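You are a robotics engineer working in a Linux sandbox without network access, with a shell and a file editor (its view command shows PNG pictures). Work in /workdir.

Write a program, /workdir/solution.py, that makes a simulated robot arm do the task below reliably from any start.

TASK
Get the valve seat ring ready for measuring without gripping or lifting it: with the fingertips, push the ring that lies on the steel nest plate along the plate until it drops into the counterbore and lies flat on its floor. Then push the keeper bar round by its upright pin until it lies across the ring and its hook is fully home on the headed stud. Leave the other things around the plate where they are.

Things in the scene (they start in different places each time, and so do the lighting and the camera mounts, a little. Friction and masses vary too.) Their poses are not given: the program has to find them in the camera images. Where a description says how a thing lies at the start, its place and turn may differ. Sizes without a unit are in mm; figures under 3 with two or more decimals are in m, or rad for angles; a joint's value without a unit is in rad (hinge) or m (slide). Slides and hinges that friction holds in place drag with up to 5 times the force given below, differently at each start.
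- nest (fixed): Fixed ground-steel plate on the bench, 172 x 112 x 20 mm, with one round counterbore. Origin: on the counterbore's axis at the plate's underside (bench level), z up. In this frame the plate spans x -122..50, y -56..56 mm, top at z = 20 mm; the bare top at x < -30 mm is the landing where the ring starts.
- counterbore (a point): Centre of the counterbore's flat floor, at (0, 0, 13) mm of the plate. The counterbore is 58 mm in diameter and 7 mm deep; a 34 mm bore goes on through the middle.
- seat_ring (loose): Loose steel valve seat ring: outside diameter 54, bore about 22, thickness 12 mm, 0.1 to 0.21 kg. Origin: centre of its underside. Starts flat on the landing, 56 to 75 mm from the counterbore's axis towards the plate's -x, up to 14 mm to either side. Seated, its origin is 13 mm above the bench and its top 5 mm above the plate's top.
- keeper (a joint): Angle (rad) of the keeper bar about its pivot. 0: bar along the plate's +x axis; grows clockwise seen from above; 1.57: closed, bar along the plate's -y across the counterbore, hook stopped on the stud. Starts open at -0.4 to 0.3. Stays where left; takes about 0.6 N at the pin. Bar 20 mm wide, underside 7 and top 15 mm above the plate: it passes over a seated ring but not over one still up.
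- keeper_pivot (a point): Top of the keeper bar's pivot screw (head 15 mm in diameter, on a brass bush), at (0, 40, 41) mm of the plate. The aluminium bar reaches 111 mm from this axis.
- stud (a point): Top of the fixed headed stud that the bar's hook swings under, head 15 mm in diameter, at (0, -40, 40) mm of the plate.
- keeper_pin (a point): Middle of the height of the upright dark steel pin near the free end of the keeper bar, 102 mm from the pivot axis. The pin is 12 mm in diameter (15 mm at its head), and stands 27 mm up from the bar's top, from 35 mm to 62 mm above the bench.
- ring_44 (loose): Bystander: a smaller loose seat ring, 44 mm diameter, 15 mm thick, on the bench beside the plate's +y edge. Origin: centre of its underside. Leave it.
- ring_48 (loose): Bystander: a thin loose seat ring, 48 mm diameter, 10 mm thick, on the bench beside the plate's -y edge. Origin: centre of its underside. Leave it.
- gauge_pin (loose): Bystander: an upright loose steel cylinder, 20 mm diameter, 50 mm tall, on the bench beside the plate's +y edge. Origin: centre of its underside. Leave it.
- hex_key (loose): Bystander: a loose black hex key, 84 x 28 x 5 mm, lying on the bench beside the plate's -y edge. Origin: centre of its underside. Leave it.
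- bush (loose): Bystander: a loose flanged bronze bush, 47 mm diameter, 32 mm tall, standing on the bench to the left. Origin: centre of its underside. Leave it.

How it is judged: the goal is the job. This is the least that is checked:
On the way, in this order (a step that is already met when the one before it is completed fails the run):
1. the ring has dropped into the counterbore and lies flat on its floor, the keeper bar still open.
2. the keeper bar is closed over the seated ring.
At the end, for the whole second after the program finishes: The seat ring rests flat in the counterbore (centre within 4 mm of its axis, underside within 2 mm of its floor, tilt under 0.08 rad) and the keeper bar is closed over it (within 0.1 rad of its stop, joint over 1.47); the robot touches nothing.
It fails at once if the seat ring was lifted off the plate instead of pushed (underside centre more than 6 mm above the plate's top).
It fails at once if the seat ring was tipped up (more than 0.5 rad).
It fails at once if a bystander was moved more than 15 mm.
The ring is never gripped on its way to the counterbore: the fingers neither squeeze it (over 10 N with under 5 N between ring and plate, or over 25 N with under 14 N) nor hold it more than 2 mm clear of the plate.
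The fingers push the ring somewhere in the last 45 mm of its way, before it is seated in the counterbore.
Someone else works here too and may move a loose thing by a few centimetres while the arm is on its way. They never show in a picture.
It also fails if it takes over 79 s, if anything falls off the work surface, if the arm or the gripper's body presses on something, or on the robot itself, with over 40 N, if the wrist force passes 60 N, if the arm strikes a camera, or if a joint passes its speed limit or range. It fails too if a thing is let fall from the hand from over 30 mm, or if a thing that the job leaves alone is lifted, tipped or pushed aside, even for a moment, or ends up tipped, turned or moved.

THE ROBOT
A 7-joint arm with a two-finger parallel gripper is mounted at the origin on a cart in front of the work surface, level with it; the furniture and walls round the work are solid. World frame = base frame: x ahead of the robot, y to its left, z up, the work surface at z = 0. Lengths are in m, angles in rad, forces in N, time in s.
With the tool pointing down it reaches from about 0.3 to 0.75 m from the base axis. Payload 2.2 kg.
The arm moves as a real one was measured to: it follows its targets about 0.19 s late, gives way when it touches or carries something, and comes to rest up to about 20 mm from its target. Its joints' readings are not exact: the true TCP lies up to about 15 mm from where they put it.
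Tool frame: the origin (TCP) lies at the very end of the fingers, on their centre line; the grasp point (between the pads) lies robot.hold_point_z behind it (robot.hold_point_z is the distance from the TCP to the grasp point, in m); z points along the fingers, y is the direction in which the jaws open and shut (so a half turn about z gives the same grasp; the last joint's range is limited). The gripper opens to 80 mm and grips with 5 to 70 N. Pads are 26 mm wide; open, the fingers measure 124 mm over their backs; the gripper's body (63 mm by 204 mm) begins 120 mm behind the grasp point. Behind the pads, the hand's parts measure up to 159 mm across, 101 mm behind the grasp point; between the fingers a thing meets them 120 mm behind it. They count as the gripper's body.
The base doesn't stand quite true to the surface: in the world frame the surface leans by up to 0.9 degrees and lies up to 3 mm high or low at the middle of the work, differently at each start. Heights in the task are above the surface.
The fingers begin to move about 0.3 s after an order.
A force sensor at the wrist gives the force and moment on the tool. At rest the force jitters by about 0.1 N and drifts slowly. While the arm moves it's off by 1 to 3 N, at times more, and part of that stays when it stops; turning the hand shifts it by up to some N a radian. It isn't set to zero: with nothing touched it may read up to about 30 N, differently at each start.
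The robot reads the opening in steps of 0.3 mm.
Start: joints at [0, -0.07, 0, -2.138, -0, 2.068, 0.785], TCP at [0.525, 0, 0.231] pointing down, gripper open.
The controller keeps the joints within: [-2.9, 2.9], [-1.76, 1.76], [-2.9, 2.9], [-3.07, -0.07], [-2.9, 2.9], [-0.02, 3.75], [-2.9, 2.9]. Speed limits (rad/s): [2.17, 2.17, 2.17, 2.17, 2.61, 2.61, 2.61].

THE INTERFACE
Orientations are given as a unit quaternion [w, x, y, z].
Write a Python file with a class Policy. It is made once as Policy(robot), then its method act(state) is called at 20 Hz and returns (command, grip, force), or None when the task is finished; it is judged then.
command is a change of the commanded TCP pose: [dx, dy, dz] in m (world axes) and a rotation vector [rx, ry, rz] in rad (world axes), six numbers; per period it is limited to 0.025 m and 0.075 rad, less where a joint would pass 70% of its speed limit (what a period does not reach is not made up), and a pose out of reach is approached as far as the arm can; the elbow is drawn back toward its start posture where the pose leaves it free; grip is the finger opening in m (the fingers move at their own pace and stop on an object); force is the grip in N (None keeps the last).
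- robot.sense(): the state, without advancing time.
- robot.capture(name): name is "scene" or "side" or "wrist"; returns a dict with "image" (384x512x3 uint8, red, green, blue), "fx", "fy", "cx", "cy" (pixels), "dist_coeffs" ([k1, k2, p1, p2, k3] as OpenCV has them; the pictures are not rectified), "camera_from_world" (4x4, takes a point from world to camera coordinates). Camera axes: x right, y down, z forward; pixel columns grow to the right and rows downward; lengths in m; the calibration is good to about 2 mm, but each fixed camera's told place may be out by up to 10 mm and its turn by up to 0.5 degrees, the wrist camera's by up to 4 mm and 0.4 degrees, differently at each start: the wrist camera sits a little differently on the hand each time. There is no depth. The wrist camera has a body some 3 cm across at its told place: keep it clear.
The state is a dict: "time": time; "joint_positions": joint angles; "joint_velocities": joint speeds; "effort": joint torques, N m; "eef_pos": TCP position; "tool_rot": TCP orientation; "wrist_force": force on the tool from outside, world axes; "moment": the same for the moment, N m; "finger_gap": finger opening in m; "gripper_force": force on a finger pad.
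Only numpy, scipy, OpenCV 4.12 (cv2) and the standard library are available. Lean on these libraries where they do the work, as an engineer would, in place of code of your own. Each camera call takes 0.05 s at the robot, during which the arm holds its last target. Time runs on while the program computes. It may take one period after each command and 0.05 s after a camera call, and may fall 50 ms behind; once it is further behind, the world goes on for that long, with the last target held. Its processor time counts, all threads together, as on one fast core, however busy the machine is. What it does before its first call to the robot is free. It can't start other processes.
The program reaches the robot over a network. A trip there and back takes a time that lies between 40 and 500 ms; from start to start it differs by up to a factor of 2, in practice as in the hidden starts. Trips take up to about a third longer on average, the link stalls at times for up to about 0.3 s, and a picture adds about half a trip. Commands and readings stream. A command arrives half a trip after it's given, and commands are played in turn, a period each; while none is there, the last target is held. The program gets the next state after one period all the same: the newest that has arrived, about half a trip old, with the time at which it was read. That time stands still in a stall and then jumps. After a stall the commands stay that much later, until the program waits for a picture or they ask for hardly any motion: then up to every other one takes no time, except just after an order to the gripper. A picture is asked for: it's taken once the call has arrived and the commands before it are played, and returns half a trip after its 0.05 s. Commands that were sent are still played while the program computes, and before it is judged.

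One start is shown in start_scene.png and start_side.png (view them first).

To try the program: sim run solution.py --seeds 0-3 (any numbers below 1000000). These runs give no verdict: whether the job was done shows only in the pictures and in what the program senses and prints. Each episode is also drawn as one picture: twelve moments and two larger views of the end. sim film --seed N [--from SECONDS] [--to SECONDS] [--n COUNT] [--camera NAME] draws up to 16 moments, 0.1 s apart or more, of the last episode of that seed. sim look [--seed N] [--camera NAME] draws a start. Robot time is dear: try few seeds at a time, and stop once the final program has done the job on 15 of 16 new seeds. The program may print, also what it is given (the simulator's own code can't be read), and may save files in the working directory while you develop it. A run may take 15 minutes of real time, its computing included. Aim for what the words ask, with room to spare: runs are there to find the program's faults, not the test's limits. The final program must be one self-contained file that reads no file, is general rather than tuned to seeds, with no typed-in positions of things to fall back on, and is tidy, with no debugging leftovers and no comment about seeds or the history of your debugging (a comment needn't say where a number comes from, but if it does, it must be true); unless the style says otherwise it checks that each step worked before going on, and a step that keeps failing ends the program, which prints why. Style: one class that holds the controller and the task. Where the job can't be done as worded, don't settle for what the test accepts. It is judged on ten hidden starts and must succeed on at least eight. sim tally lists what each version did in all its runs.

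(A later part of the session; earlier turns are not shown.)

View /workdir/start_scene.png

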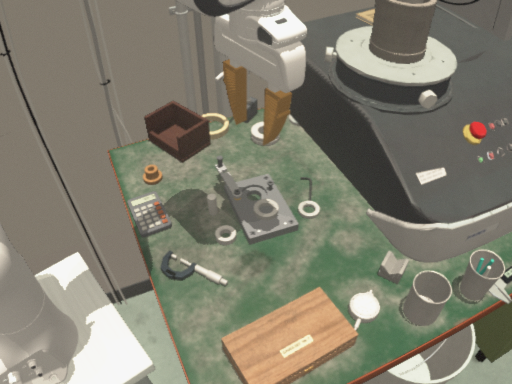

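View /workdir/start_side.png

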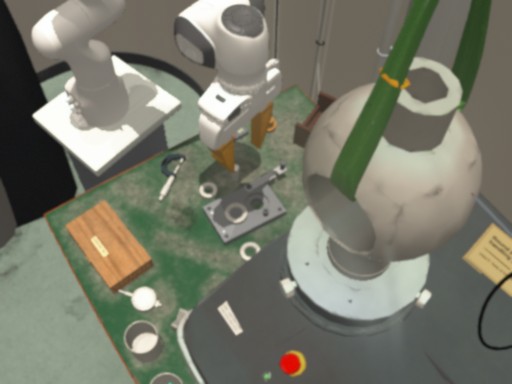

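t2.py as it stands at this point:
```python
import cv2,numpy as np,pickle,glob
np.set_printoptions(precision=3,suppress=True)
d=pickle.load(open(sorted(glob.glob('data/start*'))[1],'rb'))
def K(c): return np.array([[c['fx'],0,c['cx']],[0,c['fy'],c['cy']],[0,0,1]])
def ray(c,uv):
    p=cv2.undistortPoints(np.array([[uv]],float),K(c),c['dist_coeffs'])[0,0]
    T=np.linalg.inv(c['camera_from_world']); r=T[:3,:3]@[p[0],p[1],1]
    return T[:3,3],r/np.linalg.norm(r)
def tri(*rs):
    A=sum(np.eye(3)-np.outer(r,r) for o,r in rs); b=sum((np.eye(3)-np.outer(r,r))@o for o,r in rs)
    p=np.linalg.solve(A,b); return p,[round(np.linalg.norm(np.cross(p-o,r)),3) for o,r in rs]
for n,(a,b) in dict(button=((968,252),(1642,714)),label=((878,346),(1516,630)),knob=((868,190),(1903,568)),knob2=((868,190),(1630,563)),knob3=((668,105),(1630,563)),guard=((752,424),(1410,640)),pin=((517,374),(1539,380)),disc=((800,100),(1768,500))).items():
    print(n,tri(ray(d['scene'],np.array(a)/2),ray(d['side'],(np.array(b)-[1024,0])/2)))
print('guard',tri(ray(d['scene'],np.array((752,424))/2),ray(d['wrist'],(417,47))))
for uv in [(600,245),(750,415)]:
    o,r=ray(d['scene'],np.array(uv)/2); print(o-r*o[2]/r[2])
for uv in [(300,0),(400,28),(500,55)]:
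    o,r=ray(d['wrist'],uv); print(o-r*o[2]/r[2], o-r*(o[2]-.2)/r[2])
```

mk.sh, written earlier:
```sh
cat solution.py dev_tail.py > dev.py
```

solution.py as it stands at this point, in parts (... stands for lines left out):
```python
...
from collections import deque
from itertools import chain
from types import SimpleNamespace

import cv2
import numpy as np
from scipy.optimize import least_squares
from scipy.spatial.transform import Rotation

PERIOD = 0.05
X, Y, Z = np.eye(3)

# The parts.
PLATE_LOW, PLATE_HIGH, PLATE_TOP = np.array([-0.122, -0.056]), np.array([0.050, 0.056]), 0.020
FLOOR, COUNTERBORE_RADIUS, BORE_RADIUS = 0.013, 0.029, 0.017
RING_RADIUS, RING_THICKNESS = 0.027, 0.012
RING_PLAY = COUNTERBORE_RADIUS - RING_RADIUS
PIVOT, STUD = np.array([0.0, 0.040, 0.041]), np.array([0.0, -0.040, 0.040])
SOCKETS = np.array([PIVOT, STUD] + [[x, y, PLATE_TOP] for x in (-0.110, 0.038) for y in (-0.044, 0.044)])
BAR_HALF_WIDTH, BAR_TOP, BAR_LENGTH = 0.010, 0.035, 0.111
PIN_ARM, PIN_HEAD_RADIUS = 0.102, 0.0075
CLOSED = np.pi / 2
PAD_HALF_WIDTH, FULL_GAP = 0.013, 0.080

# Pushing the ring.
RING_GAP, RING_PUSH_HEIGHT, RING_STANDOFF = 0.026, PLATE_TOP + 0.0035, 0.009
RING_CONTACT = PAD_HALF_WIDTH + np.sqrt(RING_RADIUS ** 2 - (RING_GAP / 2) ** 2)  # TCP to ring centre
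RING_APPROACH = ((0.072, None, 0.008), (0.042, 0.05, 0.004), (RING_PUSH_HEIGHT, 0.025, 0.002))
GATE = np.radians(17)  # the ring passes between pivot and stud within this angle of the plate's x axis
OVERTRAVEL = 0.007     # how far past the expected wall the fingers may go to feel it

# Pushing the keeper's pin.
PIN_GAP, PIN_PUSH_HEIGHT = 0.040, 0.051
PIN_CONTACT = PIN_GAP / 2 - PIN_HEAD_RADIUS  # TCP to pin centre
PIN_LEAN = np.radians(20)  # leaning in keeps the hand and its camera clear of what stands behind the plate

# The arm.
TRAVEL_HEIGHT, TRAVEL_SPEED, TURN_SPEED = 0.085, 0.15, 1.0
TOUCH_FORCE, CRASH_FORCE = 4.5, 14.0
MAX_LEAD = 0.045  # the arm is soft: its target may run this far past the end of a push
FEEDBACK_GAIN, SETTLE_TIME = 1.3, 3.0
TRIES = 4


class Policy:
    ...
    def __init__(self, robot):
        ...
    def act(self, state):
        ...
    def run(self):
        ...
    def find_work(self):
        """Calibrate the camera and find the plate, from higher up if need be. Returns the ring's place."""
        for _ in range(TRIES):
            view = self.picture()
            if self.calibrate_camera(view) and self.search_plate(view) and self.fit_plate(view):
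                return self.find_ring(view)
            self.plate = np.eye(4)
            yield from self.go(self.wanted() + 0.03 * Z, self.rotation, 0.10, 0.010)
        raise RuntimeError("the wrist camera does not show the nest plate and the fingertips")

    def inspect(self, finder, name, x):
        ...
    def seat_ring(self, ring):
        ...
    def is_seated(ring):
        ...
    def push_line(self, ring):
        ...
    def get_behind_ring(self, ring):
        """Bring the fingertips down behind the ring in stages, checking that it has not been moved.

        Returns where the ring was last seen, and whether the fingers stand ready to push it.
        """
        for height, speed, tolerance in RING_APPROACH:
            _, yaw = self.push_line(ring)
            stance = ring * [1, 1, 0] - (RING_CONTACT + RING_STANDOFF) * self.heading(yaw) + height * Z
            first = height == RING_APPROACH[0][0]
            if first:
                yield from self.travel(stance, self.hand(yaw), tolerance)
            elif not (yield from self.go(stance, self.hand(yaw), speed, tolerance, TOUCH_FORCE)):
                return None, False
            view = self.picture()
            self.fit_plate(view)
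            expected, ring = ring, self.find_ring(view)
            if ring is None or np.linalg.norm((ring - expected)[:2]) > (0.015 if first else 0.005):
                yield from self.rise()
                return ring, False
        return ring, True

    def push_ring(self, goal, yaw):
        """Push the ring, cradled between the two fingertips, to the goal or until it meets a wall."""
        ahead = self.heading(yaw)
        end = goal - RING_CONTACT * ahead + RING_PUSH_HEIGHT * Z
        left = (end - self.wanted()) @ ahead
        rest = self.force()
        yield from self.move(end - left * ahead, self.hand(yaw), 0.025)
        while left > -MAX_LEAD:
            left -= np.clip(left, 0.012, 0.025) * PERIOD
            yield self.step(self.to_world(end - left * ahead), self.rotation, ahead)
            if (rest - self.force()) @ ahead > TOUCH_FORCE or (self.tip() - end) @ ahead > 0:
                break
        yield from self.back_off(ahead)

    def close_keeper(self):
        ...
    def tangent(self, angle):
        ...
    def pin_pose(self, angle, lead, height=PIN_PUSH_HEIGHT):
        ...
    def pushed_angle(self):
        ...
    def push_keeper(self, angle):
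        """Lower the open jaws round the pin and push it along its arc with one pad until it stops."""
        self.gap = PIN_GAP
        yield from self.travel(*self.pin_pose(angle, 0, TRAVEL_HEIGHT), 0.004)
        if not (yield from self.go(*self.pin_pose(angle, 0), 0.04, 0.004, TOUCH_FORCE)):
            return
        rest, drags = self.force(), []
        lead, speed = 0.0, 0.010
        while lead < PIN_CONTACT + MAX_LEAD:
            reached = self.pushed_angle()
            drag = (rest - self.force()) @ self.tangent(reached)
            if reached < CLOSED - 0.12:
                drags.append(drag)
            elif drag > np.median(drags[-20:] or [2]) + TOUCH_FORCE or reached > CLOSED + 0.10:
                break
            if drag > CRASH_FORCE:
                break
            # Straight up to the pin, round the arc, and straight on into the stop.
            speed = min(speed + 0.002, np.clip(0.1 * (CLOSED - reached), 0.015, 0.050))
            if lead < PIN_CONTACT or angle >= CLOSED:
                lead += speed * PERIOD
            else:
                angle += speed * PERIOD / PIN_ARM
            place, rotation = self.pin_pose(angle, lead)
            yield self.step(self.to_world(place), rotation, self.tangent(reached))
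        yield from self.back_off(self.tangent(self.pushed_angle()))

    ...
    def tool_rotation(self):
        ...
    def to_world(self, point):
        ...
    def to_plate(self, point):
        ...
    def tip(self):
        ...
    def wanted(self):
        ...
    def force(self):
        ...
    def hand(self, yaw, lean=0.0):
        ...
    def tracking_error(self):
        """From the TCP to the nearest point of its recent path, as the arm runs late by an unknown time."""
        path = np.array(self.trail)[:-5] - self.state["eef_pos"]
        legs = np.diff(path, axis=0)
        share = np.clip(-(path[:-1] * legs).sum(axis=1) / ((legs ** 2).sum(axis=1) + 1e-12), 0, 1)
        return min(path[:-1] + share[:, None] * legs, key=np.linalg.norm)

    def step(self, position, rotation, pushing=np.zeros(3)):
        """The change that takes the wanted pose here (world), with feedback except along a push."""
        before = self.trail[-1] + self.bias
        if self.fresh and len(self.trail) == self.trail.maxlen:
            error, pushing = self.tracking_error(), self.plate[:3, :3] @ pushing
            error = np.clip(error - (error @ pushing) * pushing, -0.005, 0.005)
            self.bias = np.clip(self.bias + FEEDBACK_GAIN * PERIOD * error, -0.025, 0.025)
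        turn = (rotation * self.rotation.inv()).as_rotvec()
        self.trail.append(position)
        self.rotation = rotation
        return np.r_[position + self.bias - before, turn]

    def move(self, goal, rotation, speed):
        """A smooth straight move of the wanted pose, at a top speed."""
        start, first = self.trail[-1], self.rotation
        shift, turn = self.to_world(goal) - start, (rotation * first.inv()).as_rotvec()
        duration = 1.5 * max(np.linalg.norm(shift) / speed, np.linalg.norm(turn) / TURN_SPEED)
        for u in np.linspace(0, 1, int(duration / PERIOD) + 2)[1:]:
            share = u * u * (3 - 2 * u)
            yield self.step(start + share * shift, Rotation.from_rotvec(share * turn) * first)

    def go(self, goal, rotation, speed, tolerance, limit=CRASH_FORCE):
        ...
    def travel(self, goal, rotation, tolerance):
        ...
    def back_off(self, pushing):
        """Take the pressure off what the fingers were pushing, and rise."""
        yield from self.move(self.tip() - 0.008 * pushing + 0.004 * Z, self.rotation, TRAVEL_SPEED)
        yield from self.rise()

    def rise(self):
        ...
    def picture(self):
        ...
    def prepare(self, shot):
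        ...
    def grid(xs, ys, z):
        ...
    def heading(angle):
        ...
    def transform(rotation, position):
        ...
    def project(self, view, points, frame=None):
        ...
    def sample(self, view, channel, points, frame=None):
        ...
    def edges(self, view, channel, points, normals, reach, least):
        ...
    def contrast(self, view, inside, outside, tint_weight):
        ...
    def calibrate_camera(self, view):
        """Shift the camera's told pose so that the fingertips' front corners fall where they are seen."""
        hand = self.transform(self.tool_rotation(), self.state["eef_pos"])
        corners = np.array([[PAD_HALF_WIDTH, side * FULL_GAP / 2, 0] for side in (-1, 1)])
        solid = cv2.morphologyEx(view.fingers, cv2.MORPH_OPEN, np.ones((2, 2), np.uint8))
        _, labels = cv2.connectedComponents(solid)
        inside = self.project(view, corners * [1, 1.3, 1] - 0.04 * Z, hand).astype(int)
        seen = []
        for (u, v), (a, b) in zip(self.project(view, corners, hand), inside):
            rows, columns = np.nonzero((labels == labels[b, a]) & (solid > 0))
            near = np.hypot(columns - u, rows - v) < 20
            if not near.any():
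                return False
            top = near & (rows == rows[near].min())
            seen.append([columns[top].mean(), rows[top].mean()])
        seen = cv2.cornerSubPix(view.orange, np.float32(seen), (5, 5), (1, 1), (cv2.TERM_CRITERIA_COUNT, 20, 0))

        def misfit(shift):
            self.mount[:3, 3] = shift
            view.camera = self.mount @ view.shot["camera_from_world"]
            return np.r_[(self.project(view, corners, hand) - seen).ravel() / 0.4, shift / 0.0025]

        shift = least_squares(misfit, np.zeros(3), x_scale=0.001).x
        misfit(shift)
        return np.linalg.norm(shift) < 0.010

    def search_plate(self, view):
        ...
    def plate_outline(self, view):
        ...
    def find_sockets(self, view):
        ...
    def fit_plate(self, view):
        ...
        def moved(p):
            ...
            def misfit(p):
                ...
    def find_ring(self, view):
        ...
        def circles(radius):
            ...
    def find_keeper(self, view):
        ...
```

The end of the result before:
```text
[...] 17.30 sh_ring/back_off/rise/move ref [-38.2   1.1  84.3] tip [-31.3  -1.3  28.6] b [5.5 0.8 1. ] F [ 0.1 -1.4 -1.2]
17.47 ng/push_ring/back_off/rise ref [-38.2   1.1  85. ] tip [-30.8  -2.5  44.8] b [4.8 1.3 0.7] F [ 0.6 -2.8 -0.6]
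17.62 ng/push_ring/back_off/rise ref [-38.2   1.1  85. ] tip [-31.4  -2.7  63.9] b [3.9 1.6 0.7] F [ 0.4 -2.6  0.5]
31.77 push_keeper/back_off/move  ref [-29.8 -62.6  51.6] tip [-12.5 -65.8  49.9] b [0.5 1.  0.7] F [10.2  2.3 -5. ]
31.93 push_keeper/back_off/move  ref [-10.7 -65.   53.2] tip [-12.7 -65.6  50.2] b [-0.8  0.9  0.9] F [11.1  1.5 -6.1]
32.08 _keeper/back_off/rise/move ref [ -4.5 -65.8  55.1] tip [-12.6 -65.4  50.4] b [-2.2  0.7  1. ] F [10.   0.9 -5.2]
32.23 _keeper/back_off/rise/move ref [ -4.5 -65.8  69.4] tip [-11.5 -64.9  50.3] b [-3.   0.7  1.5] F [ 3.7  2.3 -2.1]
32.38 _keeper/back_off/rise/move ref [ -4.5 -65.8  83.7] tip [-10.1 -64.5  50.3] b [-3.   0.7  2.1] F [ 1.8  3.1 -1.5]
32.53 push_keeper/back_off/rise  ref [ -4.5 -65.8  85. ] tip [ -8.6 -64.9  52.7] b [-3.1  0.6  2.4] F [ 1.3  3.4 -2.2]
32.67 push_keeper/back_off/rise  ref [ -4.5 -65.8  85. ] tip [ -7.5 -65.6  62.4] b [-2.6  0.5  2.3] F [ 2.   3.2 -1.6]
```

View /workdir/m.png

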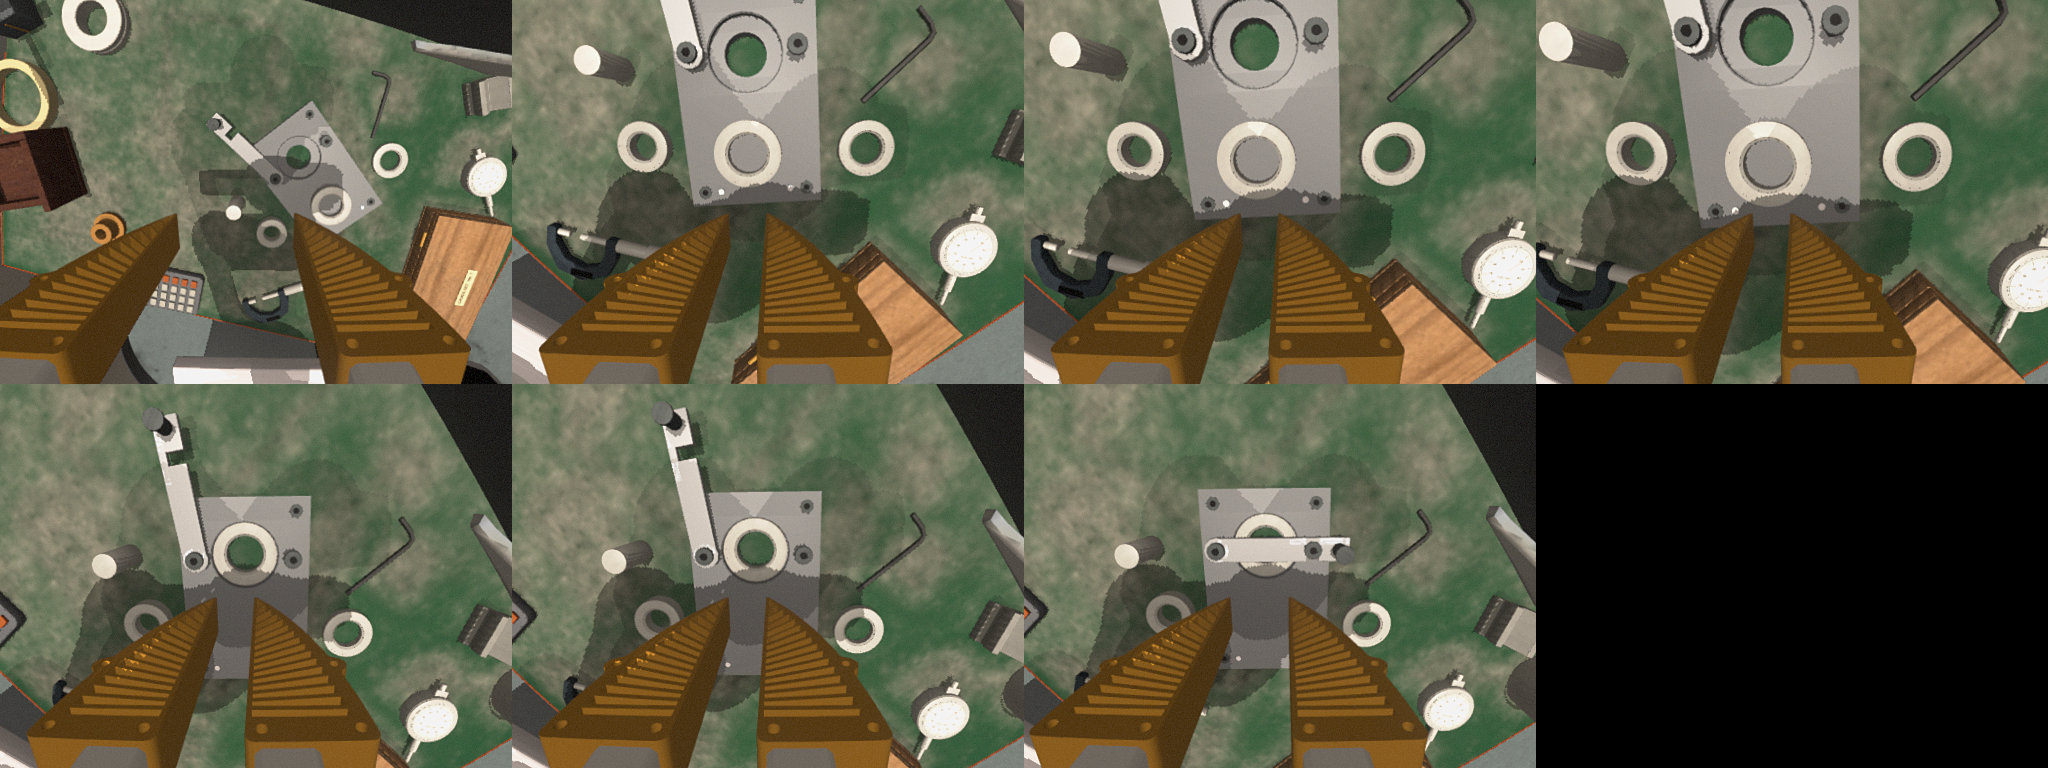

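```bash
cd /workdir; cat > edit.py <<'E'
s=open('solution.py').read()
def rep(a,b):
    global s
    assert s.count(a)==1,a
    s=s.replace(a,b)
rep('''PAD_HALF_WIDTH, FULL_GAP = 0.013, 0.080
''','''FULL_GAP = 0.080
TIP_CORNERS = np.array([[0.013, side * 0.0403, 0] for side in (-1, 1)])  # tool frame, jaws fully open
''')
rep('''RING_GAP, RING_PUSH_HEIGHT, RING_STANDOFF = 0.026, PLATE_TOP + 0.0035, 0.009
RING_CONTACT = PAD_HALF_WIDTH + np.sqrt(RING_RADIUS ** 2 - (RING_GAP / 2) ** 2)  # TCP to ring centre
RING_APPROACH = ((0.072, None, 0.008), (0.042, 0.05, 0.004), (RING_PUSH_HEIGHT, 0.025, 0.002))
''','''RING_GAP, RING_PUSH_HEIGHT, RING_STANDOFF = 0.026, PLATE_TOP + 0.0033, 0.012
RING_CONTACT = 0.033   # TCP to the ring's centre when both fingertips touch it
''')
rep('OVERTRAVEL = 0.007 ','OVERTRAVEL = 0.005 ')
rep('TOUCH_FORCE, CRASH_FORCE = 4.5, 14.0','TOUCH_FORCE, SNAG_FORCE, CRASH_FORCE = 4.5, 7.0, 14.0')
rep('''                return self.find_ring(view)
            self.plate''','''                ring = self.find_ring(view)
                return None if ring is None or self.is_seated(ring) else ring
            self.plate''')
a=s.index('        for height, speed, tolerance in RING_APPROACH:'); b=s.index('    def push_ring')
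s=s[:a]+'''        yield from self.travel(*self.ring_pose(ring, 0.072), 0.008)
        expected, ring = ring, self.look_at_ring()
        if ring is None or np.linalg.norm((ring - expected)[:2]) > 0.015:
            return ring, False
        for height, speed, tolerance in ((0.042, 0.05, 0.004), (RING_PUSH_HEIGHT, 0.025, 0.002)):
            if not (yield from self.go(*self.ring_pose(ring, height), speed, tolerance, SNAG_FORCE)):
                return None, False
            expected, ring = ring, self.look_at_ring()
            if ring is None or np.linalg.norm((ring - expected)[:2]) > 0.005 or self.tip()[2] > height + 0.006:
                yield from self.rise()
                return ring, False
        return ring, True

    def ring_pose(self, ring, height):
        """The hand a little behind the ring, facing along its push."""
        _, yaw = self.push_line(ring)
        return ring * [1, 1, 0] - (RING_CONTACT + RING_STANDOFF) * self.heading(yaw) + height * Z, self.hand(yaw)

    def look_at_ring(self):
        view = self.picture()
        self.fit_plate(view)
        return self.find_ring(view)

'''+s[b:]
rep('''            if (rest - self.force()) @ ahead > TOUCH_FORCE or (self.tip() - end) @ ahead > 0:
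                break
''','''            short = (end - self.tip()) @ ahead
            limit = TOUCH_FORCE if short < OVERTRAVEL + RING_PLAY else SNAG_FORCE
            if short < 0 or (rest - self.force()) @ ahead > limit:
                break
''')
rep('0.04, 0.004, TOUCH_FORCE)','0.04, 0.004, SNAG_FORCE)')
rep('def move(self, goal, rotation, speed):','def move(self, goal, rotation, speed, pushing=FREE):')
rep('pushing=np.zeros(3)):','pushing=FREE):')
rep('X, Y, Z = np.eye(3)\n','X, _, Z = np.eye(3)\nFREE = np.zeros(3)  # in place of a direction of push\n')
rep('Rotation.from_rotvec(share * turn) * first)','Rotation.from_rotvec(share * turn) * first, pushing)')
rep('''        yield from self.move(self.tip() - 0.008 * pushing + 0.004 * Z, self.rotation, TRAVEL_SPEED)
''','''        lead = self.bias @ self.plate[:3, :3] @ pushing
        yield from self.move(self.tip() - (lead + 0.011) * pushing, self.rotation, TRAVEL_SPEED, pushing)
        for _ in range(8):
            yield self.step(self.trail[-1], self.rotation, pushing)
''')
rep('''        corners = np.array([[PAD_HALF_WIDTH, side * FULL_GAP / 2, 0] for side in (-1, 1)])
''','')
s=s.replace('view, corners * [1','view, TIP_CORNERS * [1').replace('view, corners, hand','view, TIP_CORNERS, hand')
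open('solution.py','w').write(s)
E
python3 edit.py; sh mk.sh; sim run dev.py --seeds 6-11
```

```text
seed 6: ran (36.01 s, 0.64 s of it while the program computed)
  peaks (forces smoothed over 0.04 s; joint_speed as a share of its limit): {'wrist_N': 9.62, 'joint_speed': 0.52}
  printed:
    mount [ 0.4  0.5 -2. ]
    t0.3 True plate [536.4  85.9   6. ] [-0.4  0.5 48.3] tip [-74.9 -48.7 218.6] (73, 73, 6)
         ring [-56.3   4.4  29.2] [0.97, 0.99, 89, 83]
    t3.6 True plate [536.   91.5   5.6] [-0.3  0.6 48.7] tip [-105.8    5.3   73.6] (102, 102, 5)
         ring [-56.4   3.9  30.4] [0.98, 0.99, 90, 90]
    t5.9 True plate [536.   92.5   5.4] [-0.1  0.6 48.8] tip [-101.6    6.1   42.1] (78, 78, 4)
         ring [-56.5   3.9  30.8] [0.99, 0.99, 90, 90]
    t8.3 True plate [535.8  93.    5.4] [ 0.2  0.5 48.8] tip [-101.8    6.8   24.1] (71, 72, 2)
         ring [-56.4   4.   30.9] [0.99, 0.96, 90, 90]
    t15.8 True plate [537.1  90.8   6.2] [-0.2  0.8 48.5] tip [-36.5   4.4  78.6] (79, 80, 4)
         ring [-2.6  0.1 23.2] [0.99, 0.99, 89, 79]
    t16.7 True plate [537.1  90.8   6.2] [-0.3  0.5 48.6] tip [-37.1   2.8  80.7] (78, 80, 4)
         keeper -0.305 (1.87, 0.34)
    t34.5 True plate [537.1  90.8   6.2] [-0.   0.5 48.6] tip [-35.9   1.9  88.8] (90, 92, 4)
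         keeper 1.575 (1.51, 0.35)
    Done: the ring is seated and the keeper is closed over it.
seed 7: ran (37.1 s, 0.62 s of it while the program computed)
  peaks (forces smoothed over 0.04 s; joint_speed as a share of its limit): {'wrist_N': 11.11, 'joint_speed': 0.53}
  printed:
    mount [-1.6 -0.  -0.6]
    t0.3 True plate [540.   62.8   4.4] [-0.8 -0.1 42.9] tip [-54.8 -37.7 220.8] (66, 66, 5)
         ring [-74.   -3.1  32.3] [0.89, 0.96, 84, 81]
    t3.3 True plate [539.6  68.9   3.7] [-0.7 -0.2 43.3] tip [-124.5   -8.1   74.8] (99, 101, 4)
         ring [-74.6  -2.   30.3] [0.92, 0.78, 90, 89]
    t6.1 True plate [539.6  70.    3.7] [-0.5 -0.3 43.3] tip [-119.3   -4.4   42.5] (82, 83, 4)
         ring [-74.5  -2.1  30.9] [0.99, 0.96, 89, 87]
    t8.4 True plate [539.5  70.7   3.8] [-0.5 -0.4 43.4] tip [-120.9   -3.1   24.6] (77, 78, 4)
         ring [-74.5  -2.1  30.8] [0.99, 0.88, 90, 89]
    t17.2 True plate [541.1  68.1   5.1] [-0.7 -0.4 43.2] tip [-40.2   0.5  80.6] (81, 84, 3)
         ring [ 2.   0.2 24.1] [1.0, 0.99, 90, 89]
    t18.2 True plate [541.1  68.    5.2] [-0.8 -0.5 43.2] tip [-39.3  -0.   82.3] (80, 82, 3)
         keeper 0.045 (1.81, 0.51)
    t35.6 True plate [541.3  68.    5.3] [-0.7 -0.5 43.3] tip [-36.4   1.8  89. ] (84, 86, 4)
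         keeper 1.57 (1.43, 0.35)
    Done: the ring is seated and the keeper is closed over it.
seed 8: ran (36.72 s, 0.62 s of it while the program computed)
  peaks (forces smoothed over 0.04 s; joint_speed as a share of its limit): {'wrist_N': 11.07, 'joint_speed': 0.49}
  printed:
    mount [-1.8  0.6  0.2]
    t0.4 True plate [565.7  12.8   4.3] [-0.7  1.  63.4] tip [-34.4  29.5 221.2] (124, 124, 5)
         ring [-58.6  -2.7  30.3] [0.89, 0.91, 86, 82]
    t3.9 True plate [564.4  17.1   2.2] [-0.9  0.9 63.8] tip [-106.6   -6.8   77.1] (114, 115, 5)
         ring [-58.7  -2.9  30.7] [0.93, 0.89, 89, 88]
    t6.1 True plate [564.3  18.2   2. ] [-0.8  0.9 63.9] tip [-104.4   -6.8   42.2] (86, 87, 3)
         ring [-58.7  -2.9  30.9] [0.95, 0.92, 87, 84]
    t8.5 True plate [564.1  18.7   1.9] [-0.7  0.9 63.9] tip [-104.2   -4.7   24.2] (83, 85, 2)
         ring [-58.5  -2.9  30.8] [0.96, 0.93, 87, 77]
    t16.9 True plate [565.7  17.4   3.5] [-0.9  0.8 63.7] tip [-35.4  -0.3  80.3] (79, 80, 3)
         ring [ 1.9  0.3 24.2] [0.97, 0.93, 87, 84]
    t17.9 True plate [565.6  17.5   3.4] [-0.8  0.8 63.8] tip [-35.4  -0.1  81.9] (81, 81, 3)
         keeper 0.035 (1.81, 0.53)
    t35.2 True plate [565.7  17.3   3.7] [-0.9  0.7 63.8] tip [-35.6   4.4  88.9] (87, 87, 4)
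         keeper 1.57 (1.43, 0.46)
    Done: the ring is seated and the keeper is closed over it.
seed 9: ran (34.44 s, 0.62 s of it while the program computed)
  peaks (forces smoothed over 0.04 s; joint_speed as a share of its limit): {'wrist_N': 9.59, 'joint_speed': 0.5}
  printed:
    mount [ 1.1 -0.5 -0.7]
    t0.3 True plate [539.5  33.7   3.1] [-0.6  0.9 63.2] tip [-41.   -3.  221.9] (83, 83, 5)
         ring [-61.7  12.4  28.3] [0.93, 0.98, 90, 89]
    t3.2 True plate [537.2  39.1   2. ] [-0.4  0.8 63.6] tip [-109.8   18.    75.1] (105, 106, 3)
         ring [-61.5  11.8  30.2] [0.96, 0.98, 90, 90]
    t5.3 True plate [537.   39.9   2. ] [-0.4  0.8 63.7] tip [-106.7   19.    43.2] (91, 91, 3)
         ring [-61.5  11.9  30.3] [0.97, 0.98, 90, 90]
    t7.5 True plate [536.9  40.5   2. ] [-0.4  0.8 63.7] tip [-106.2   20.3   24.7] (83, 83, 3)
         ring [-61.6  11.8  30.5] [0.98, 0.95, 90, 90]
    t15.6 True plate [538.5  39.1   2.7] [-0.3  0.8 63.6] tip [-38.3   8.7  78.8] (88, 88, 4)
         ring [-2.7  0.6 22.4] [0.98, 0.95, 90, 80]
    t16.5 True plate [538.5  38.9   2.7] [-0.6  0.7 63.6] tip [-41.3   5.   80.9] (88, 89, 4)
         keeper 0.25 (1.67, 0.28)
    t33.0 True plate [538.6  38.8   2.7] [-0.4  0.8 63.5] tip [-35.4   3.2  88.7] (86, 86, 4)
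         keeper 1.575 (1.41, 0.31)
    Done: the ring is seated and the keeper is closed over it.
seed 10: ran (36.03 s, 0.58 s of it while the program computed)
  peaks (forces smoothed over 0.04 s; joint_speed as a share of its limit): {'wrist_N': 11.33, 'joint_speed': 0.53}
  printed:
    mount [-3.3  1.1  1.8]
    t0.2 True plate [519.5 -12.5   4.6] [-0.5  0.3 40. ] tip [  9.9   5.2 221.1] (43, 43, 4)
         ring [-70.   -4.1  32.4] [0.74, 0.75, 72, 64]
    t3.5 True plate [517.2  -7.9   3.1] [-0.   0.4 40.3] tip [-119.2   -8.9   77. ] (96, 97, 4)
         ring [-70.6  -3.7  31.2] [0.99, 0.99, 90, 90]
    t5.4 True plate [517.3  -7.1   3.2] [-0.   0.4 40.4] tip [-117.2   -7.3   43.2] (81, 84, 4)
         ring [-70.5  -3.7  31.1] [0.99, 0.99, 90, 90]
    t7.6 True plate [517.4  -6.5   3. ] [ 0.3  0.4 40.4] tip [-115.5   -6.8   25.2] (73, 77, 3)
         ring [-70.6  -3.6  31.4] [0.99, 0.96, 90, 90]
    t16.3 True plate [518.7  -8.6   3.9] [-0.1  0.3 40.3] tip [-34.2   0.6  79.8] (78, 80, 3)
         ring [-1.2 -2.  24.4] [0.94, 0.93, 89, 88]
    t17.8 True plate [518.6  -8.7   3.6] [-0.   0.3 40.3] tip [-36.7  -0.3  85.2] (77, 79, 3)
         keeper -0.16 (1.78, 0.37)
    t34.6 True plate [518.7  -8.5   3.9] [-0.1  0.3 40.3] tip [-35.6  -0.4  87.8] (87, 88, 4)
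         keeper 1.57 (1.07, 0.33)
    Done: the ring is seated and the keeper is closed over it.
seed 11: ran (34.6 s, 0.61 s of it while the program computed)
  peaks (forces smoothed over 0.04 s; joint_speed as a share of its limit): {'wrist_N': 10.68, 'joint_speed': 0.49}
  printed:
    mount [0.9 1.9 2.3]
    t0.2 True plate [603.8  43.5   1.3] [-1.8  0.3 35.4] tip [-91.8   4.  224.2] (87, 87, 5)
         ring [-72.   12.1  31. ] [0.98, 0.99, 90, 89]
    t2.9 True plate [603.3  50.2   0.9] [-1.6  0.1 35.7] tip [-119.6   16.4   73.3] (101, 101, 4)
         ring [-72.2  12.   30.9] [1.0, 0.99, 90, 89]
    t4.9 True plate [603.1  51.2   0.8] [-1.7  0.  35.8] tip [-118.1   15.7   43.2] (91, 91, 3)
         ring [-72.1  12.   31.4] [1.0, 0.99, 90, 89]
    t7.0 True plate [603.   51.9   0.8] [-1.5  0.  35.8] tip [-117.    19.    24.7] (84, 84, 3)
         ring [-72.2  12.   31.2] [1.0, 0.96, 90, 90]
    t15.7 True plate [604.4  48.6   1.6] [-1.7 -0.2 35.6] tip [-36.4   5.4  84.1] (83, 84, 3)
         ring [ 2.6  0.3 24.1] [1.0, 0.98, 90, 85]
    t16.9 True plate [604.3  48.6   1.5] [-1.7 -0.2 35.7] tip [-38.3   1.4  84.6] (85, 86, 3)
         keeper 0.205 (1.8, 0.37)
    t33.1 True plate [604.5  48.5   1.8] [-1.9 -0.2 35.6] tip [-37.5  -1.   88.7] (90, 91, 4)
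         keeper 1.57 (1.69, 0.28)
    Done: the ring is seated and the keeper is closed over it.
seed 6 drawn, picture: /workdir/pics/film_13_6.png
seed 7 drawn, picture: /workdir/pics/film_13_7.png
seed 8 drawn, picture: /workdir/pics/film_13_8.png
seed 9 drawn, picture: /workdir/pics/film_13_9.png
seed 10 drawn, picture: /workdir/pics/film_13_10.png
seed 11 drawn, picture: /workdir/pics/film_13_11.png
6 run
```

```bash
cd /workdir; cat > t8.py <<'E'
import pickle,glob,sys,numpy as np,cv2
from solution import *
np.set_printoptions(precision=1,suppress=True,linewidth=200)
out=[]
for f in sorted(glob.glob('data/run*'))[-6:]:
    log,pics,mount=pickle.load(open(f,'rb'))
    print(f,mount[:3,3]*1e3)
    P=Policy(None);P.mount=mount; col=[]
    for k in (4,-1):
        c,st,P.plate=pics[k]; v=P.prepare(c); P.fit_plate(v)
        G=P.grid(np.arange(.042,-.042,-.00025),np.arange(.042,-.042,-.00025),.025)
        col.append(P.sample(v,c['image'],G)[...,::-1])
    out.append(np.vstack(col))
    if abs(mount[0,3]*1e3-.4)<.1 or abs(mount[0,3]*1e3-1.1)<.1:
      F0=None
      for i,(st,ref,b,T,name) in enumerate(log):
        if 'push_ring' in name:
            if F0 is None: F0=st['wrist_force']
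            R=T[:3,:3]; tip=(st['eef_pos']-T[:3,3])@R*1e3
            if tip[0]>-55 and i%2==0: print('%5.2f'%st['time'],name[-20:].ljust(20),'ref',(ref-T[:3,3])@R*1e3,'tip',tip,'b',b@R*1e3,'F',(st['wrist_force']-F0)@R)
cv2.imwrite('z.png',np.hstack(out))
E
python3 t8.py
```

View /workdir/z.png

```text
data/run_1799217554095.pkl [ 1.1 -0.5 -0.7]
10.33 push_ring            ref [-40.7   7.8  23.3] tip [-55.    8.6  22.6] b [ 0.3 -2.7 -1.9] F [-0.3  0.  -0.2]
10.43 push_ring            ref [-39.2   7.5  23.3] tip [-52.6   8.3  22.6] b [ 0.3 -2.5 -1.8] F [-0.4  0.  -0.2]
10.53 push_ring            ref [-37.9   7.3  23.3] tip [-50.    7.9  22.6] b [ 0.4 -2.3 -1.7] F [-0.4  0.3  0.1]
10.62 push_ring            ref [-36.7   7.1  23.3] tip [-48.    7.6  22.6] b [ 0.4 -2.1 -1.6] F [-0.4  0.1 -0.3]
10.73 push_ring            ref [-35.5   6.8  23.3] tip [-45.9   7.3  22.5] b [ 0.5 -1.9 -1.5] F [-0.2  0.  -0.2]
10.82 push_ring            ref [-34.3   6.6  23.3] tip [-44.1   7.1  22.5] b [ 0.5 -1.7 -1.4] F [ 0.   0.1 -0.2]
10.93 push_ring            ref [-33.2   6.4  23.3] tip [-42.4   7.1  22.4] b [ 0.5 -1.5 -1.3] F [-0.8  0.1 -0.2]
11.02 push_ring            ref [-32.    6.1  23.3] tip [-41.4   7.   22.3] b [ 0.6 -1.4 -1.2] F [ 0.1  0.2 -0.3]
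11.12 push_ring            ref [-30.8   5.9  23.3] tip [-40.    6.9  22.4] b [ 0.6 -1.3 -1.1] F [-0.1  0.3 -0.1]
11.22 push_ring            ref [-29.6   5.7  23.3] tip [-38.6   6.8  22.6] b [ 0.6 -1.2 -1. ] F [-0.1  0.1 -0.5]
11.33 push_ring            ref [-28.5   5.5  23.3] tip [-37.2   6.7  22.7] b [ 0.6 -1.2 -0.9] F [-0.2  0.  -0.2]
11.43 push_ring            ref [-27.3   5.2  23.3] tip [-36.    6.7  22.9] b [ 0.6 -1.1 -0.8] F [-0.2  0.3 -0.3]
11.53 push_ring            ref [-26.1   5.   23.3] tip [-34.9   6.5  23. ] b [ 0.6 -1.1 -0.8] F [-0.6  0.   0. ]
11.63 push_ring            ref [-24.9   4.8  23.3] tip [-33.8   6.5  23.1] b [ 0.6 -1.1 -0.7] F [-0.6  0.2 -0.6]
11.73 push_ring            ref [-23.7   4.6  23.3] tip [-32.8   6.4  23.1] b [ 0.6 -1.1 -0.7] F [-0.3  0.  -0.6]
11.83 push_ring            ref [-22.6   4.3  23.3] tip [-31.7   6.3  23.1] b [ 0.6 -1.1 -0.7] F [-0.6  0.1 -0.2]
11.93 push_ring            ref [-21.4   4.1  23.3] tip [-31.1   6.1  23.1] b [ 0.6 -1.1 -0.7] F [-1.6 -0.1 -0.4]
12.02 push_ring            ref [-20.2   3.9  23.3] tip [-30.9   5.8  23.1] b [ 0.6 -1.1 -0.6] F [-1.4 -0.3 -0.3]
12.13 push_ring            ref [-19.    3.7  23.3] tip [-30.6   5.5  23. ] b [ 0.6 -1.1 -0.6] F [-2.   0.2 -0.1]
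12.22 push_ring            ref [-17.8   3.4  23.3] tip [-30.4   5.5  23. ] b [ 0.6 -1.1 -0.6] F [-2.7 -0.2 -0.1]
12.33 push_ring            ref [-16.7   3.2  23.3] tip [-30.2   5.5  23. ] b [ 0.6 -1.  -0.5] F [-2.7 -0.2  0.3]
12.42 push_ring            ref [-15.5   3.   23.3] tip [-30.1   5.5  23. ] b [ 0.6 -1.  -0.5] F [-3.5  0.2  0.3]
12.53 push_ring            ref [-14.3   2.8  23.3] tip [-29.7   5.5  23.1] b [ 0.6 -0.9 -0.5] F [-4.   0.2  0.3]
12.63 push_ring            ref [-13.1   2.5  23.3] tip [-29.4   5.4  23.1] b [ 0.6 -0.9 -0.4] F [-4.3  0.1  0.4]
12.73 h_ring/back_off/move ref [-14.6   2.8  23.3] tip [-29.2   5.4  23.2] b [ 0.7 -0.9 -0.4] F [-5.   0.   0.6]
12.82 h_ring/back_off/move ref [-26.7   5.   23.2] tip [-28.9   5.2  23.3] b [ 0.7 -0.8 -0.4] F [-3.5  1.   1.9]
12.93 h_ring/back_off/move ref [-38.7   7.2  23.2] tip [-25.3   3.8  25. ] b [ 0.7 -0.7 -0.6] F [-0.9 -0.3  0.7]
13.03 push_ring/back_off   ref [-40.8   7.6  23.2] tip [-20.5   3.6  25.8] b [ 0.7 -0.7 -0.9] F [0.1 0.  0. ]
13.12 push_ring/back_off   ref [-40.8   7.6  23.2] tip [-17.3   4.2  25.2] b [ 0.7 -0.7 -1.2] F [-0.4 -0.1  1.7]
13.23 push_ring/back_off   ref [-40.8   7.6  23.2] tip [-18.4   3.7  25. ] b [ 0.7 -0.8 -1.4] F [0.5 0.5 2.5]
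13.33 push_ring/back_off   ref [-40.8   7.6  23.2] tip [-22.5   2.4  24.7] b [ 0.7 -0.6 -1.6] F [1.7 0.6 4.7]
13.43 g/back_off/rise/move ref [-40.8   7.6  23.9] tip [-27.4   1.8  24.6] b [ 0.8 -0.2 -1.8] F [1.3 0.4 3.2]
13.52 g/back_off/rise/move ref [-40.8   7.6  28.9] tip [-30.9   1.7  24.3] b [ 0.9  0.3 -1.9] F [ 1.3 -0.2  3. ]
13.62 g/back_off/rise/move ref [-40.8   7.6  37.5] tip [-32.2   1.9  24. ] b [ 1.   0.8 -2. ] F [ 1.2 -0.1  3.3]
13.72 g/back_off/rise/move ref [-40.8   7.6  48.3] tip [-32.2   2.   24. ] b [ 1.1  1.3 -2.1] F [ 1.3 -0.1  3. ]
13.82 g/back_off/rise/move ref [-40.8   7.6  59.9] tip [-32.2   2.   24. ] b [ 1.   1.8 -2.2] F [ 1.4 -0.1  2.7]
13.93 g/back_off/rise/move ref [-40.8   7.6  70.7] tip [-32.2   1.9  24.6] b [ 0.2  2.2 -2.3] F [ 0.4 -0.4  0.7]
14.03 g/back_off/rise/move ref [-40.8   7.6  79.3] tip [-32.8   2.4  26. ] b [-0.6  2.5 -2.3] F [ 0.2 -0.  -0.7]
14.13 g/back_off/rise/move ref [-40.8   7.6  84.3] tip [-33.6   3.3  30.2] b [-1.5  2.8 -2.3] F [-0.   0.1 -0.9]
14.22 h_ring/back_off/rise ref [-40.8   7.6  85. ] tip [-34.    3.7  37.9] b [-2.3  3.1 -2.3] F [-0.1  0.2 -0.8]
14.32 h_ring/back_off/rise ref [-40.8   7.6  85. ] tip [-34.5   4.   49.1] b [-3.   3.4 -2.3] F [ 0.1 -0.  -0.3]
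14.43 h_ring/back_off/rise ref [-40.8   7.6  85. ] tip [-35.1   4.3  62.1] b [-3.8  3.8 -2.3] F [ 0.  -0.4  0.2]
data/run_1799217554636.pkl [ 0.4  0.5 -2. ]
10.96 push_ring            ref [-39.9   2.8  23.3] tip [-52.9   1.6  22.4] b [ 4.1  0.8 -1.7] F [-0.8  0.3  0.4]
11.06 push_ring            ref [-38.5   2.7  23.3] tip [-50.5   1.7  22.5] b [ 4.1  1.  -1.6] F [-0.6  0.4  0.2]
11.14 push_ring            ref [-37.3   2.6  23.3] tip [-48.6   1.8  22.6] b [ 4.1  1.2 -1.5] F [-0.5 -0.1  0.2]
11.24 push_ring            ref [-36.1   2.5  23.3] tip [-46.4   1.9  22.7] b [ 4.1  1.4 -1.4] F [-0.7  0.1  0.1]
11.35 push_ring            ref [-34.9   2.4  23.3] tip [-44.3   2.   22.7] b [ 4.1  1.6 -1.3] F [-0.2  0.2 -0.1]
11.43 push_ring            ref [-33.7   2.4  23.3] tip [-42.8   2.3  22.6] b [ 4.2  1.7 -1.3] F [-0.8 -0.   0.1]
11.56 push_ring            ref [-32.5   2.3  23.3] tip [-41.8   2.8  22.1] b [ 4.2  1.7 -1.1] F [-1.2 -0.1 -0. ]
11.63 push_ring            ref [-31.3   2.2  23.3] tip [-41.7   2.9  21.7] b [ 4.2  1.7 -0.9] F [-1.8 -0.2 -0.5]
11.76 push_ring            ref [-30.1   2.1  23.3] tip [-41.5   2.9  21.3] b [ 4.2  1.7 -0.7] F [-1.8 -0.1 -0.1]
11.85 push_ring            ref [-28.9   2.   23.3] tip [-41.2   2.9  21.3] b [ 4.2  1.7 -0.4] F [-2.  -0.4  0. ]
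11.96 push_ring            ref [-27.7   1.9  23.3] tip [-41.    3.   21.3] b [ 4.2  1.7 -0.2] F [-3.2 -0.6 -0.3]
12.06 push_ring            ref [-26.5   1.9  23.3] tip [-40.9   3.   21.4] b [4.2 1.7 0.1] F [-3.6 -0.2  0.1]
12.14 push_ring            ref [-25.3   1.8  23.3] tip [-40.8   3.   21.5] b [4.2 1.6 0.3] F [-4.2 -0.5  0.1]
12.22 push_ring            ref [-24.1   1.7  23.3] tip [-40.7   3.1  21.6] b [4.1 1.6 0.5] F [-4.4 -0.5  0.3]
12.22 push_ring            ref [-22.9   1.6  23.3] tip [-40.7   3.1  21.6] b [4.1 1.6 0.5] F [-4.4 -0.5  0.3]
12.45 push_ring            ref [-21.7   1.5  23.3] tip [-36.5   2.7  23. ] b [4.1 1.6 0.6] F [-0.4  0.2 -0.2]
12.56 push_ring            ref [-20.5   1.4  23.3] tip [-31.    3.   24.4] b [4.1 1.5 0.5] F [-0.2  0.2  0.3]
12.64 push_ring            ref [-19.3   1.4  23.3] tip [-28.7   3.3  24.9] b [4.1 1.4 0.3] F [-0.6 -0.1  0.5]
12.76 push_ring            ref [-18.1   1.3  23.3] tip [-27.2   3.   25.3] b [4.1 1.2 0.1] F [-0.6  0.3  0.3]
12.86 push_ring            ref [-16.9   1.2  23.3] tip [-26.3   2.6  25.3] b [ 4.1  1.1 -0.2] F [-0.5  0.2 -0. ]
12.96 h_ring/back_off/move ref [-25.3   2.   24. ] tip [-25.2   2.3  25.2] b [ 4.1  1.  -0.4] F [-0.3  0.1  0.1]
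13.05 h_ring/back_off/move ref [-38.3   3.3  25.1] tip [-24.1   2.1  25.2] b [ 4.1  1.  -0.7] F [-0.3 -0.   0.1]
13.16 push_ring/back_off   ref [-40.8   3.5  25.3] tip [-22.8   1.9  25.2] b [ 4.1  0.9 -0.9] F [-0.6  0.3  0.1]
13.25 push_ring/back_off   ref [-40.8   3.5  25.3] tip [-21.7   1.8  25.2] b [ 4.1  0.9 -1.2] F [-0.8  0.3 -0. ]
13.35 push_ring/back_off   ref [-40.8   3.5  25.3] tip [-20.6   1.6  25.1] b [ 4.1  0.9 -1.3] F [-0.9  0.2  0.5]
13.45 push_ring/back_off   ref [-40.8   3.5  25.3] tip [-19.8   1.5  25. ] b [ 4.1  0.9 -1.5] F [-0.5  0.2  0.9]
13.56 g/back_off/rise/move ref [-40.8   3.5  26. ] tip [-20.4   1.4  24.8] b [ 4.1  0.9 -1.7] F [0.7 0.3 1.6]
13.66 g/back_off/rise/move ref [-40.8   3.5  31.5] tip [-22.9   0.8  24.5] b [ 4.1  1.  -1.8] F [0.8 0.4 3.3]
13.74 g/back_off/rise/move ref [-40.8   3.5  40.7] tip [-25.7   0.4  24.6] b [ 4.1  1.2 -1.9] F [ 1.1 -0.1  2.2]
13.85 g/back_off/rise/move ref [-40.8   3.5  52.1] tip [-27.9   0.5  24.5] b [ 4.1  1.4 -2. ] F [1.1 0.1 2.3]
13.96 g/back_off/rise/move ref [-40.8   3.5  64. ] tip [-28.3   0.6  24.5] b [ 3.9  1.6 -2. ] F [ 1.3 -0.1  1.9]
14.05 g/back_off/rise/move ref [-40.8   3.5  74.5] tip [-28.2   0.6  24.7] b [ 2.9  1.7 -1.9] F [ 0.9 -0.   1.3]
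14.14 g/back_off/rise/move ref [-40.8   3.5  82.1] tip [-28.4   0.5  25.4] b [ 2.   1.7 -1.9] F [ 0.1  0.1 -0.1]
14.25 g/back_off/rise/move ref [-40.8   3.5  85. ] tip [-29.7   0.9  28.3] b [ 1.1  1.8 -1.9] F [-0.3 -0.  -0.8]
14.35 h_ring/back_off/rise ref [-40.8   3.5  85. ] tip [-30.6   1.3  35.4] b [ 0.2  1.9 -1.9] F [-0.3  0.1 -0.5]
14.45 h_ring/back_off/rise ref [-40.8   3.5  85. ] tip [-31.3   1.7  46.2] b [-0.7  1.9 -1.9] F [ 0.2  1.2 -0.8]
14.55 h_ring/back_off/rise ref [-40.8   3.5  85. ] tip [-32.    2.1  58.6] b [-1.6  2.  -1.9] F [-0.1  0.1  0.1]
data/run_1799217556417.pkl [-1.8  0.6  0.2]
data/run_1799217557348.pkl [-1.6 -0.  -0.6]
data/run_1799217605056.pkl [0.9 1.9 2.3]
data/run_1799217605544.pkl [-3.3  1.1  1.8]
```

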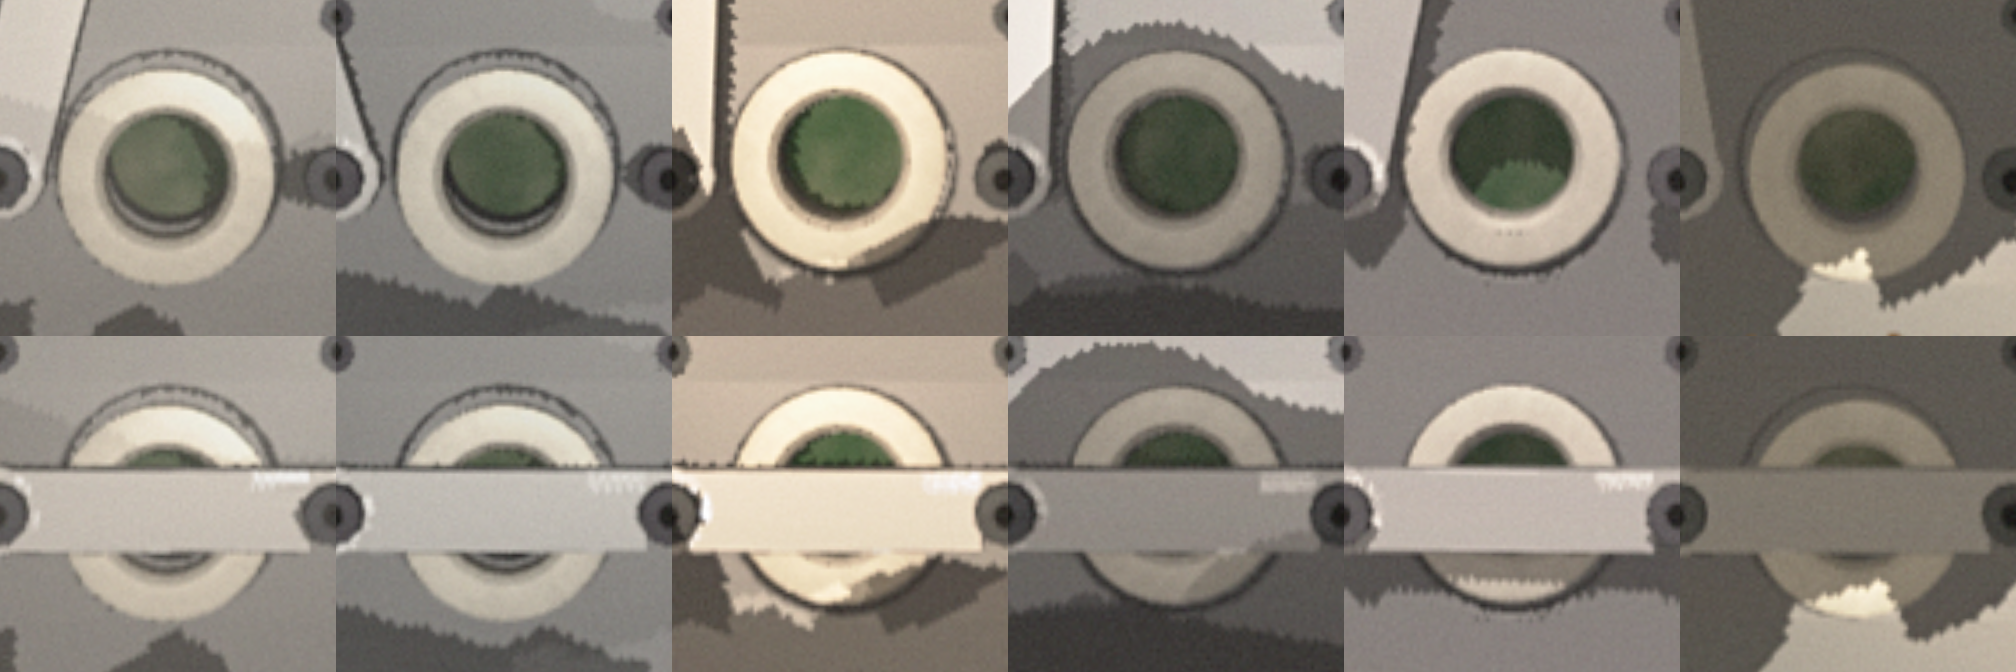

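```bash
cd /workdir; cat >> t2.py <<'E'
print('---')
S=d['side']
def line_on(uvs,a,b):
    o,r1=ray(S,(np.array(a)-[1024,0])/2); _,r2=ray(S,(np.array(b)-[1024,0])/2); n=np.cross(r1,r2)
    for uv in uvs:
        p,r=ray(d['scene'],np.array(uv)/2); print(uv,p+r*((o-p)@n)/(r@n))
line_on([(625,128),(690,180),(745,235),(790,320),(830,400)],(1450,600),(1630,448))
print('disc edge'); 
for a in [(1625,490),(1660,420),(1650,570),(1720,612)]:
    o,r=ray(S,(np.array(a)-[1024,0])/2); print(o+r*(.305-o[2])/r[2])
for uv in [(668,105),(680,85),(670,150),(720,135)]:
    o,r=ray(d['scene'],np.array(uv)/2); print('scene',uv,o+r*(.29-o[2])/r[2],o+r*(.305-o[2])/r[2])
print('ball')
for z in (.45,.55,.6):
    o,r=ray(S,(np.array((1835,310))-[1024,0])/2); o2,r2=ray(S,(np.array((1655,300))-[1024,0])/2); c=o+r*(z-o[2])/r[2]; print(c,np.linalg.norm(np.cross(c-o,r2)))
E
python3 t2.py | sed -n '/---/,$p'; sim film --seed 11 --from 19 --to 31 --n 12 --camera scene
```

```text
---
(625, 128) [0.743 0.084 0.26 ]
(690, 180) [ 0.722 -0.03   0.251]
(745, 235) [ 0.703 -0.119  0.237]
(790, 320) [ 0.675 -0.202  0.196]
(830, 400) [ 0.651 -0.274  0.159]
disc edge
[ 0.75  -0.14   0.305]
[ 0.734 -0.063  0.305]
[ 0.811 -0.188  0.305]
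[ 0.879 -0.184  0.305]
scene (668, 105) [0.774 0.051 0.29 ] [0.75  0.03  0.305]
scene (680, 85) [0.824 0.077 0.29 ] [0.797 0.055 0.305]
scene (670, 150) [ 0.699 -0.02   0.29 ] [ 0.677 -0.038  0.305]
scene (720, 135) [ 0.762 -0.032  0.29 ] [ 0.738 -0.049  0.305]
ball
[0.828 0.031 0.45 ] 0.1470822506389273
[ 0.846 -0.049  0.55 ] 0.12626600696691165
[ 0.856 -0.089  0.6  ] 0.1158578851309039
picture: /workdir/pics/part_0_11.png
```

View /workdir/pics/part_0_11.png

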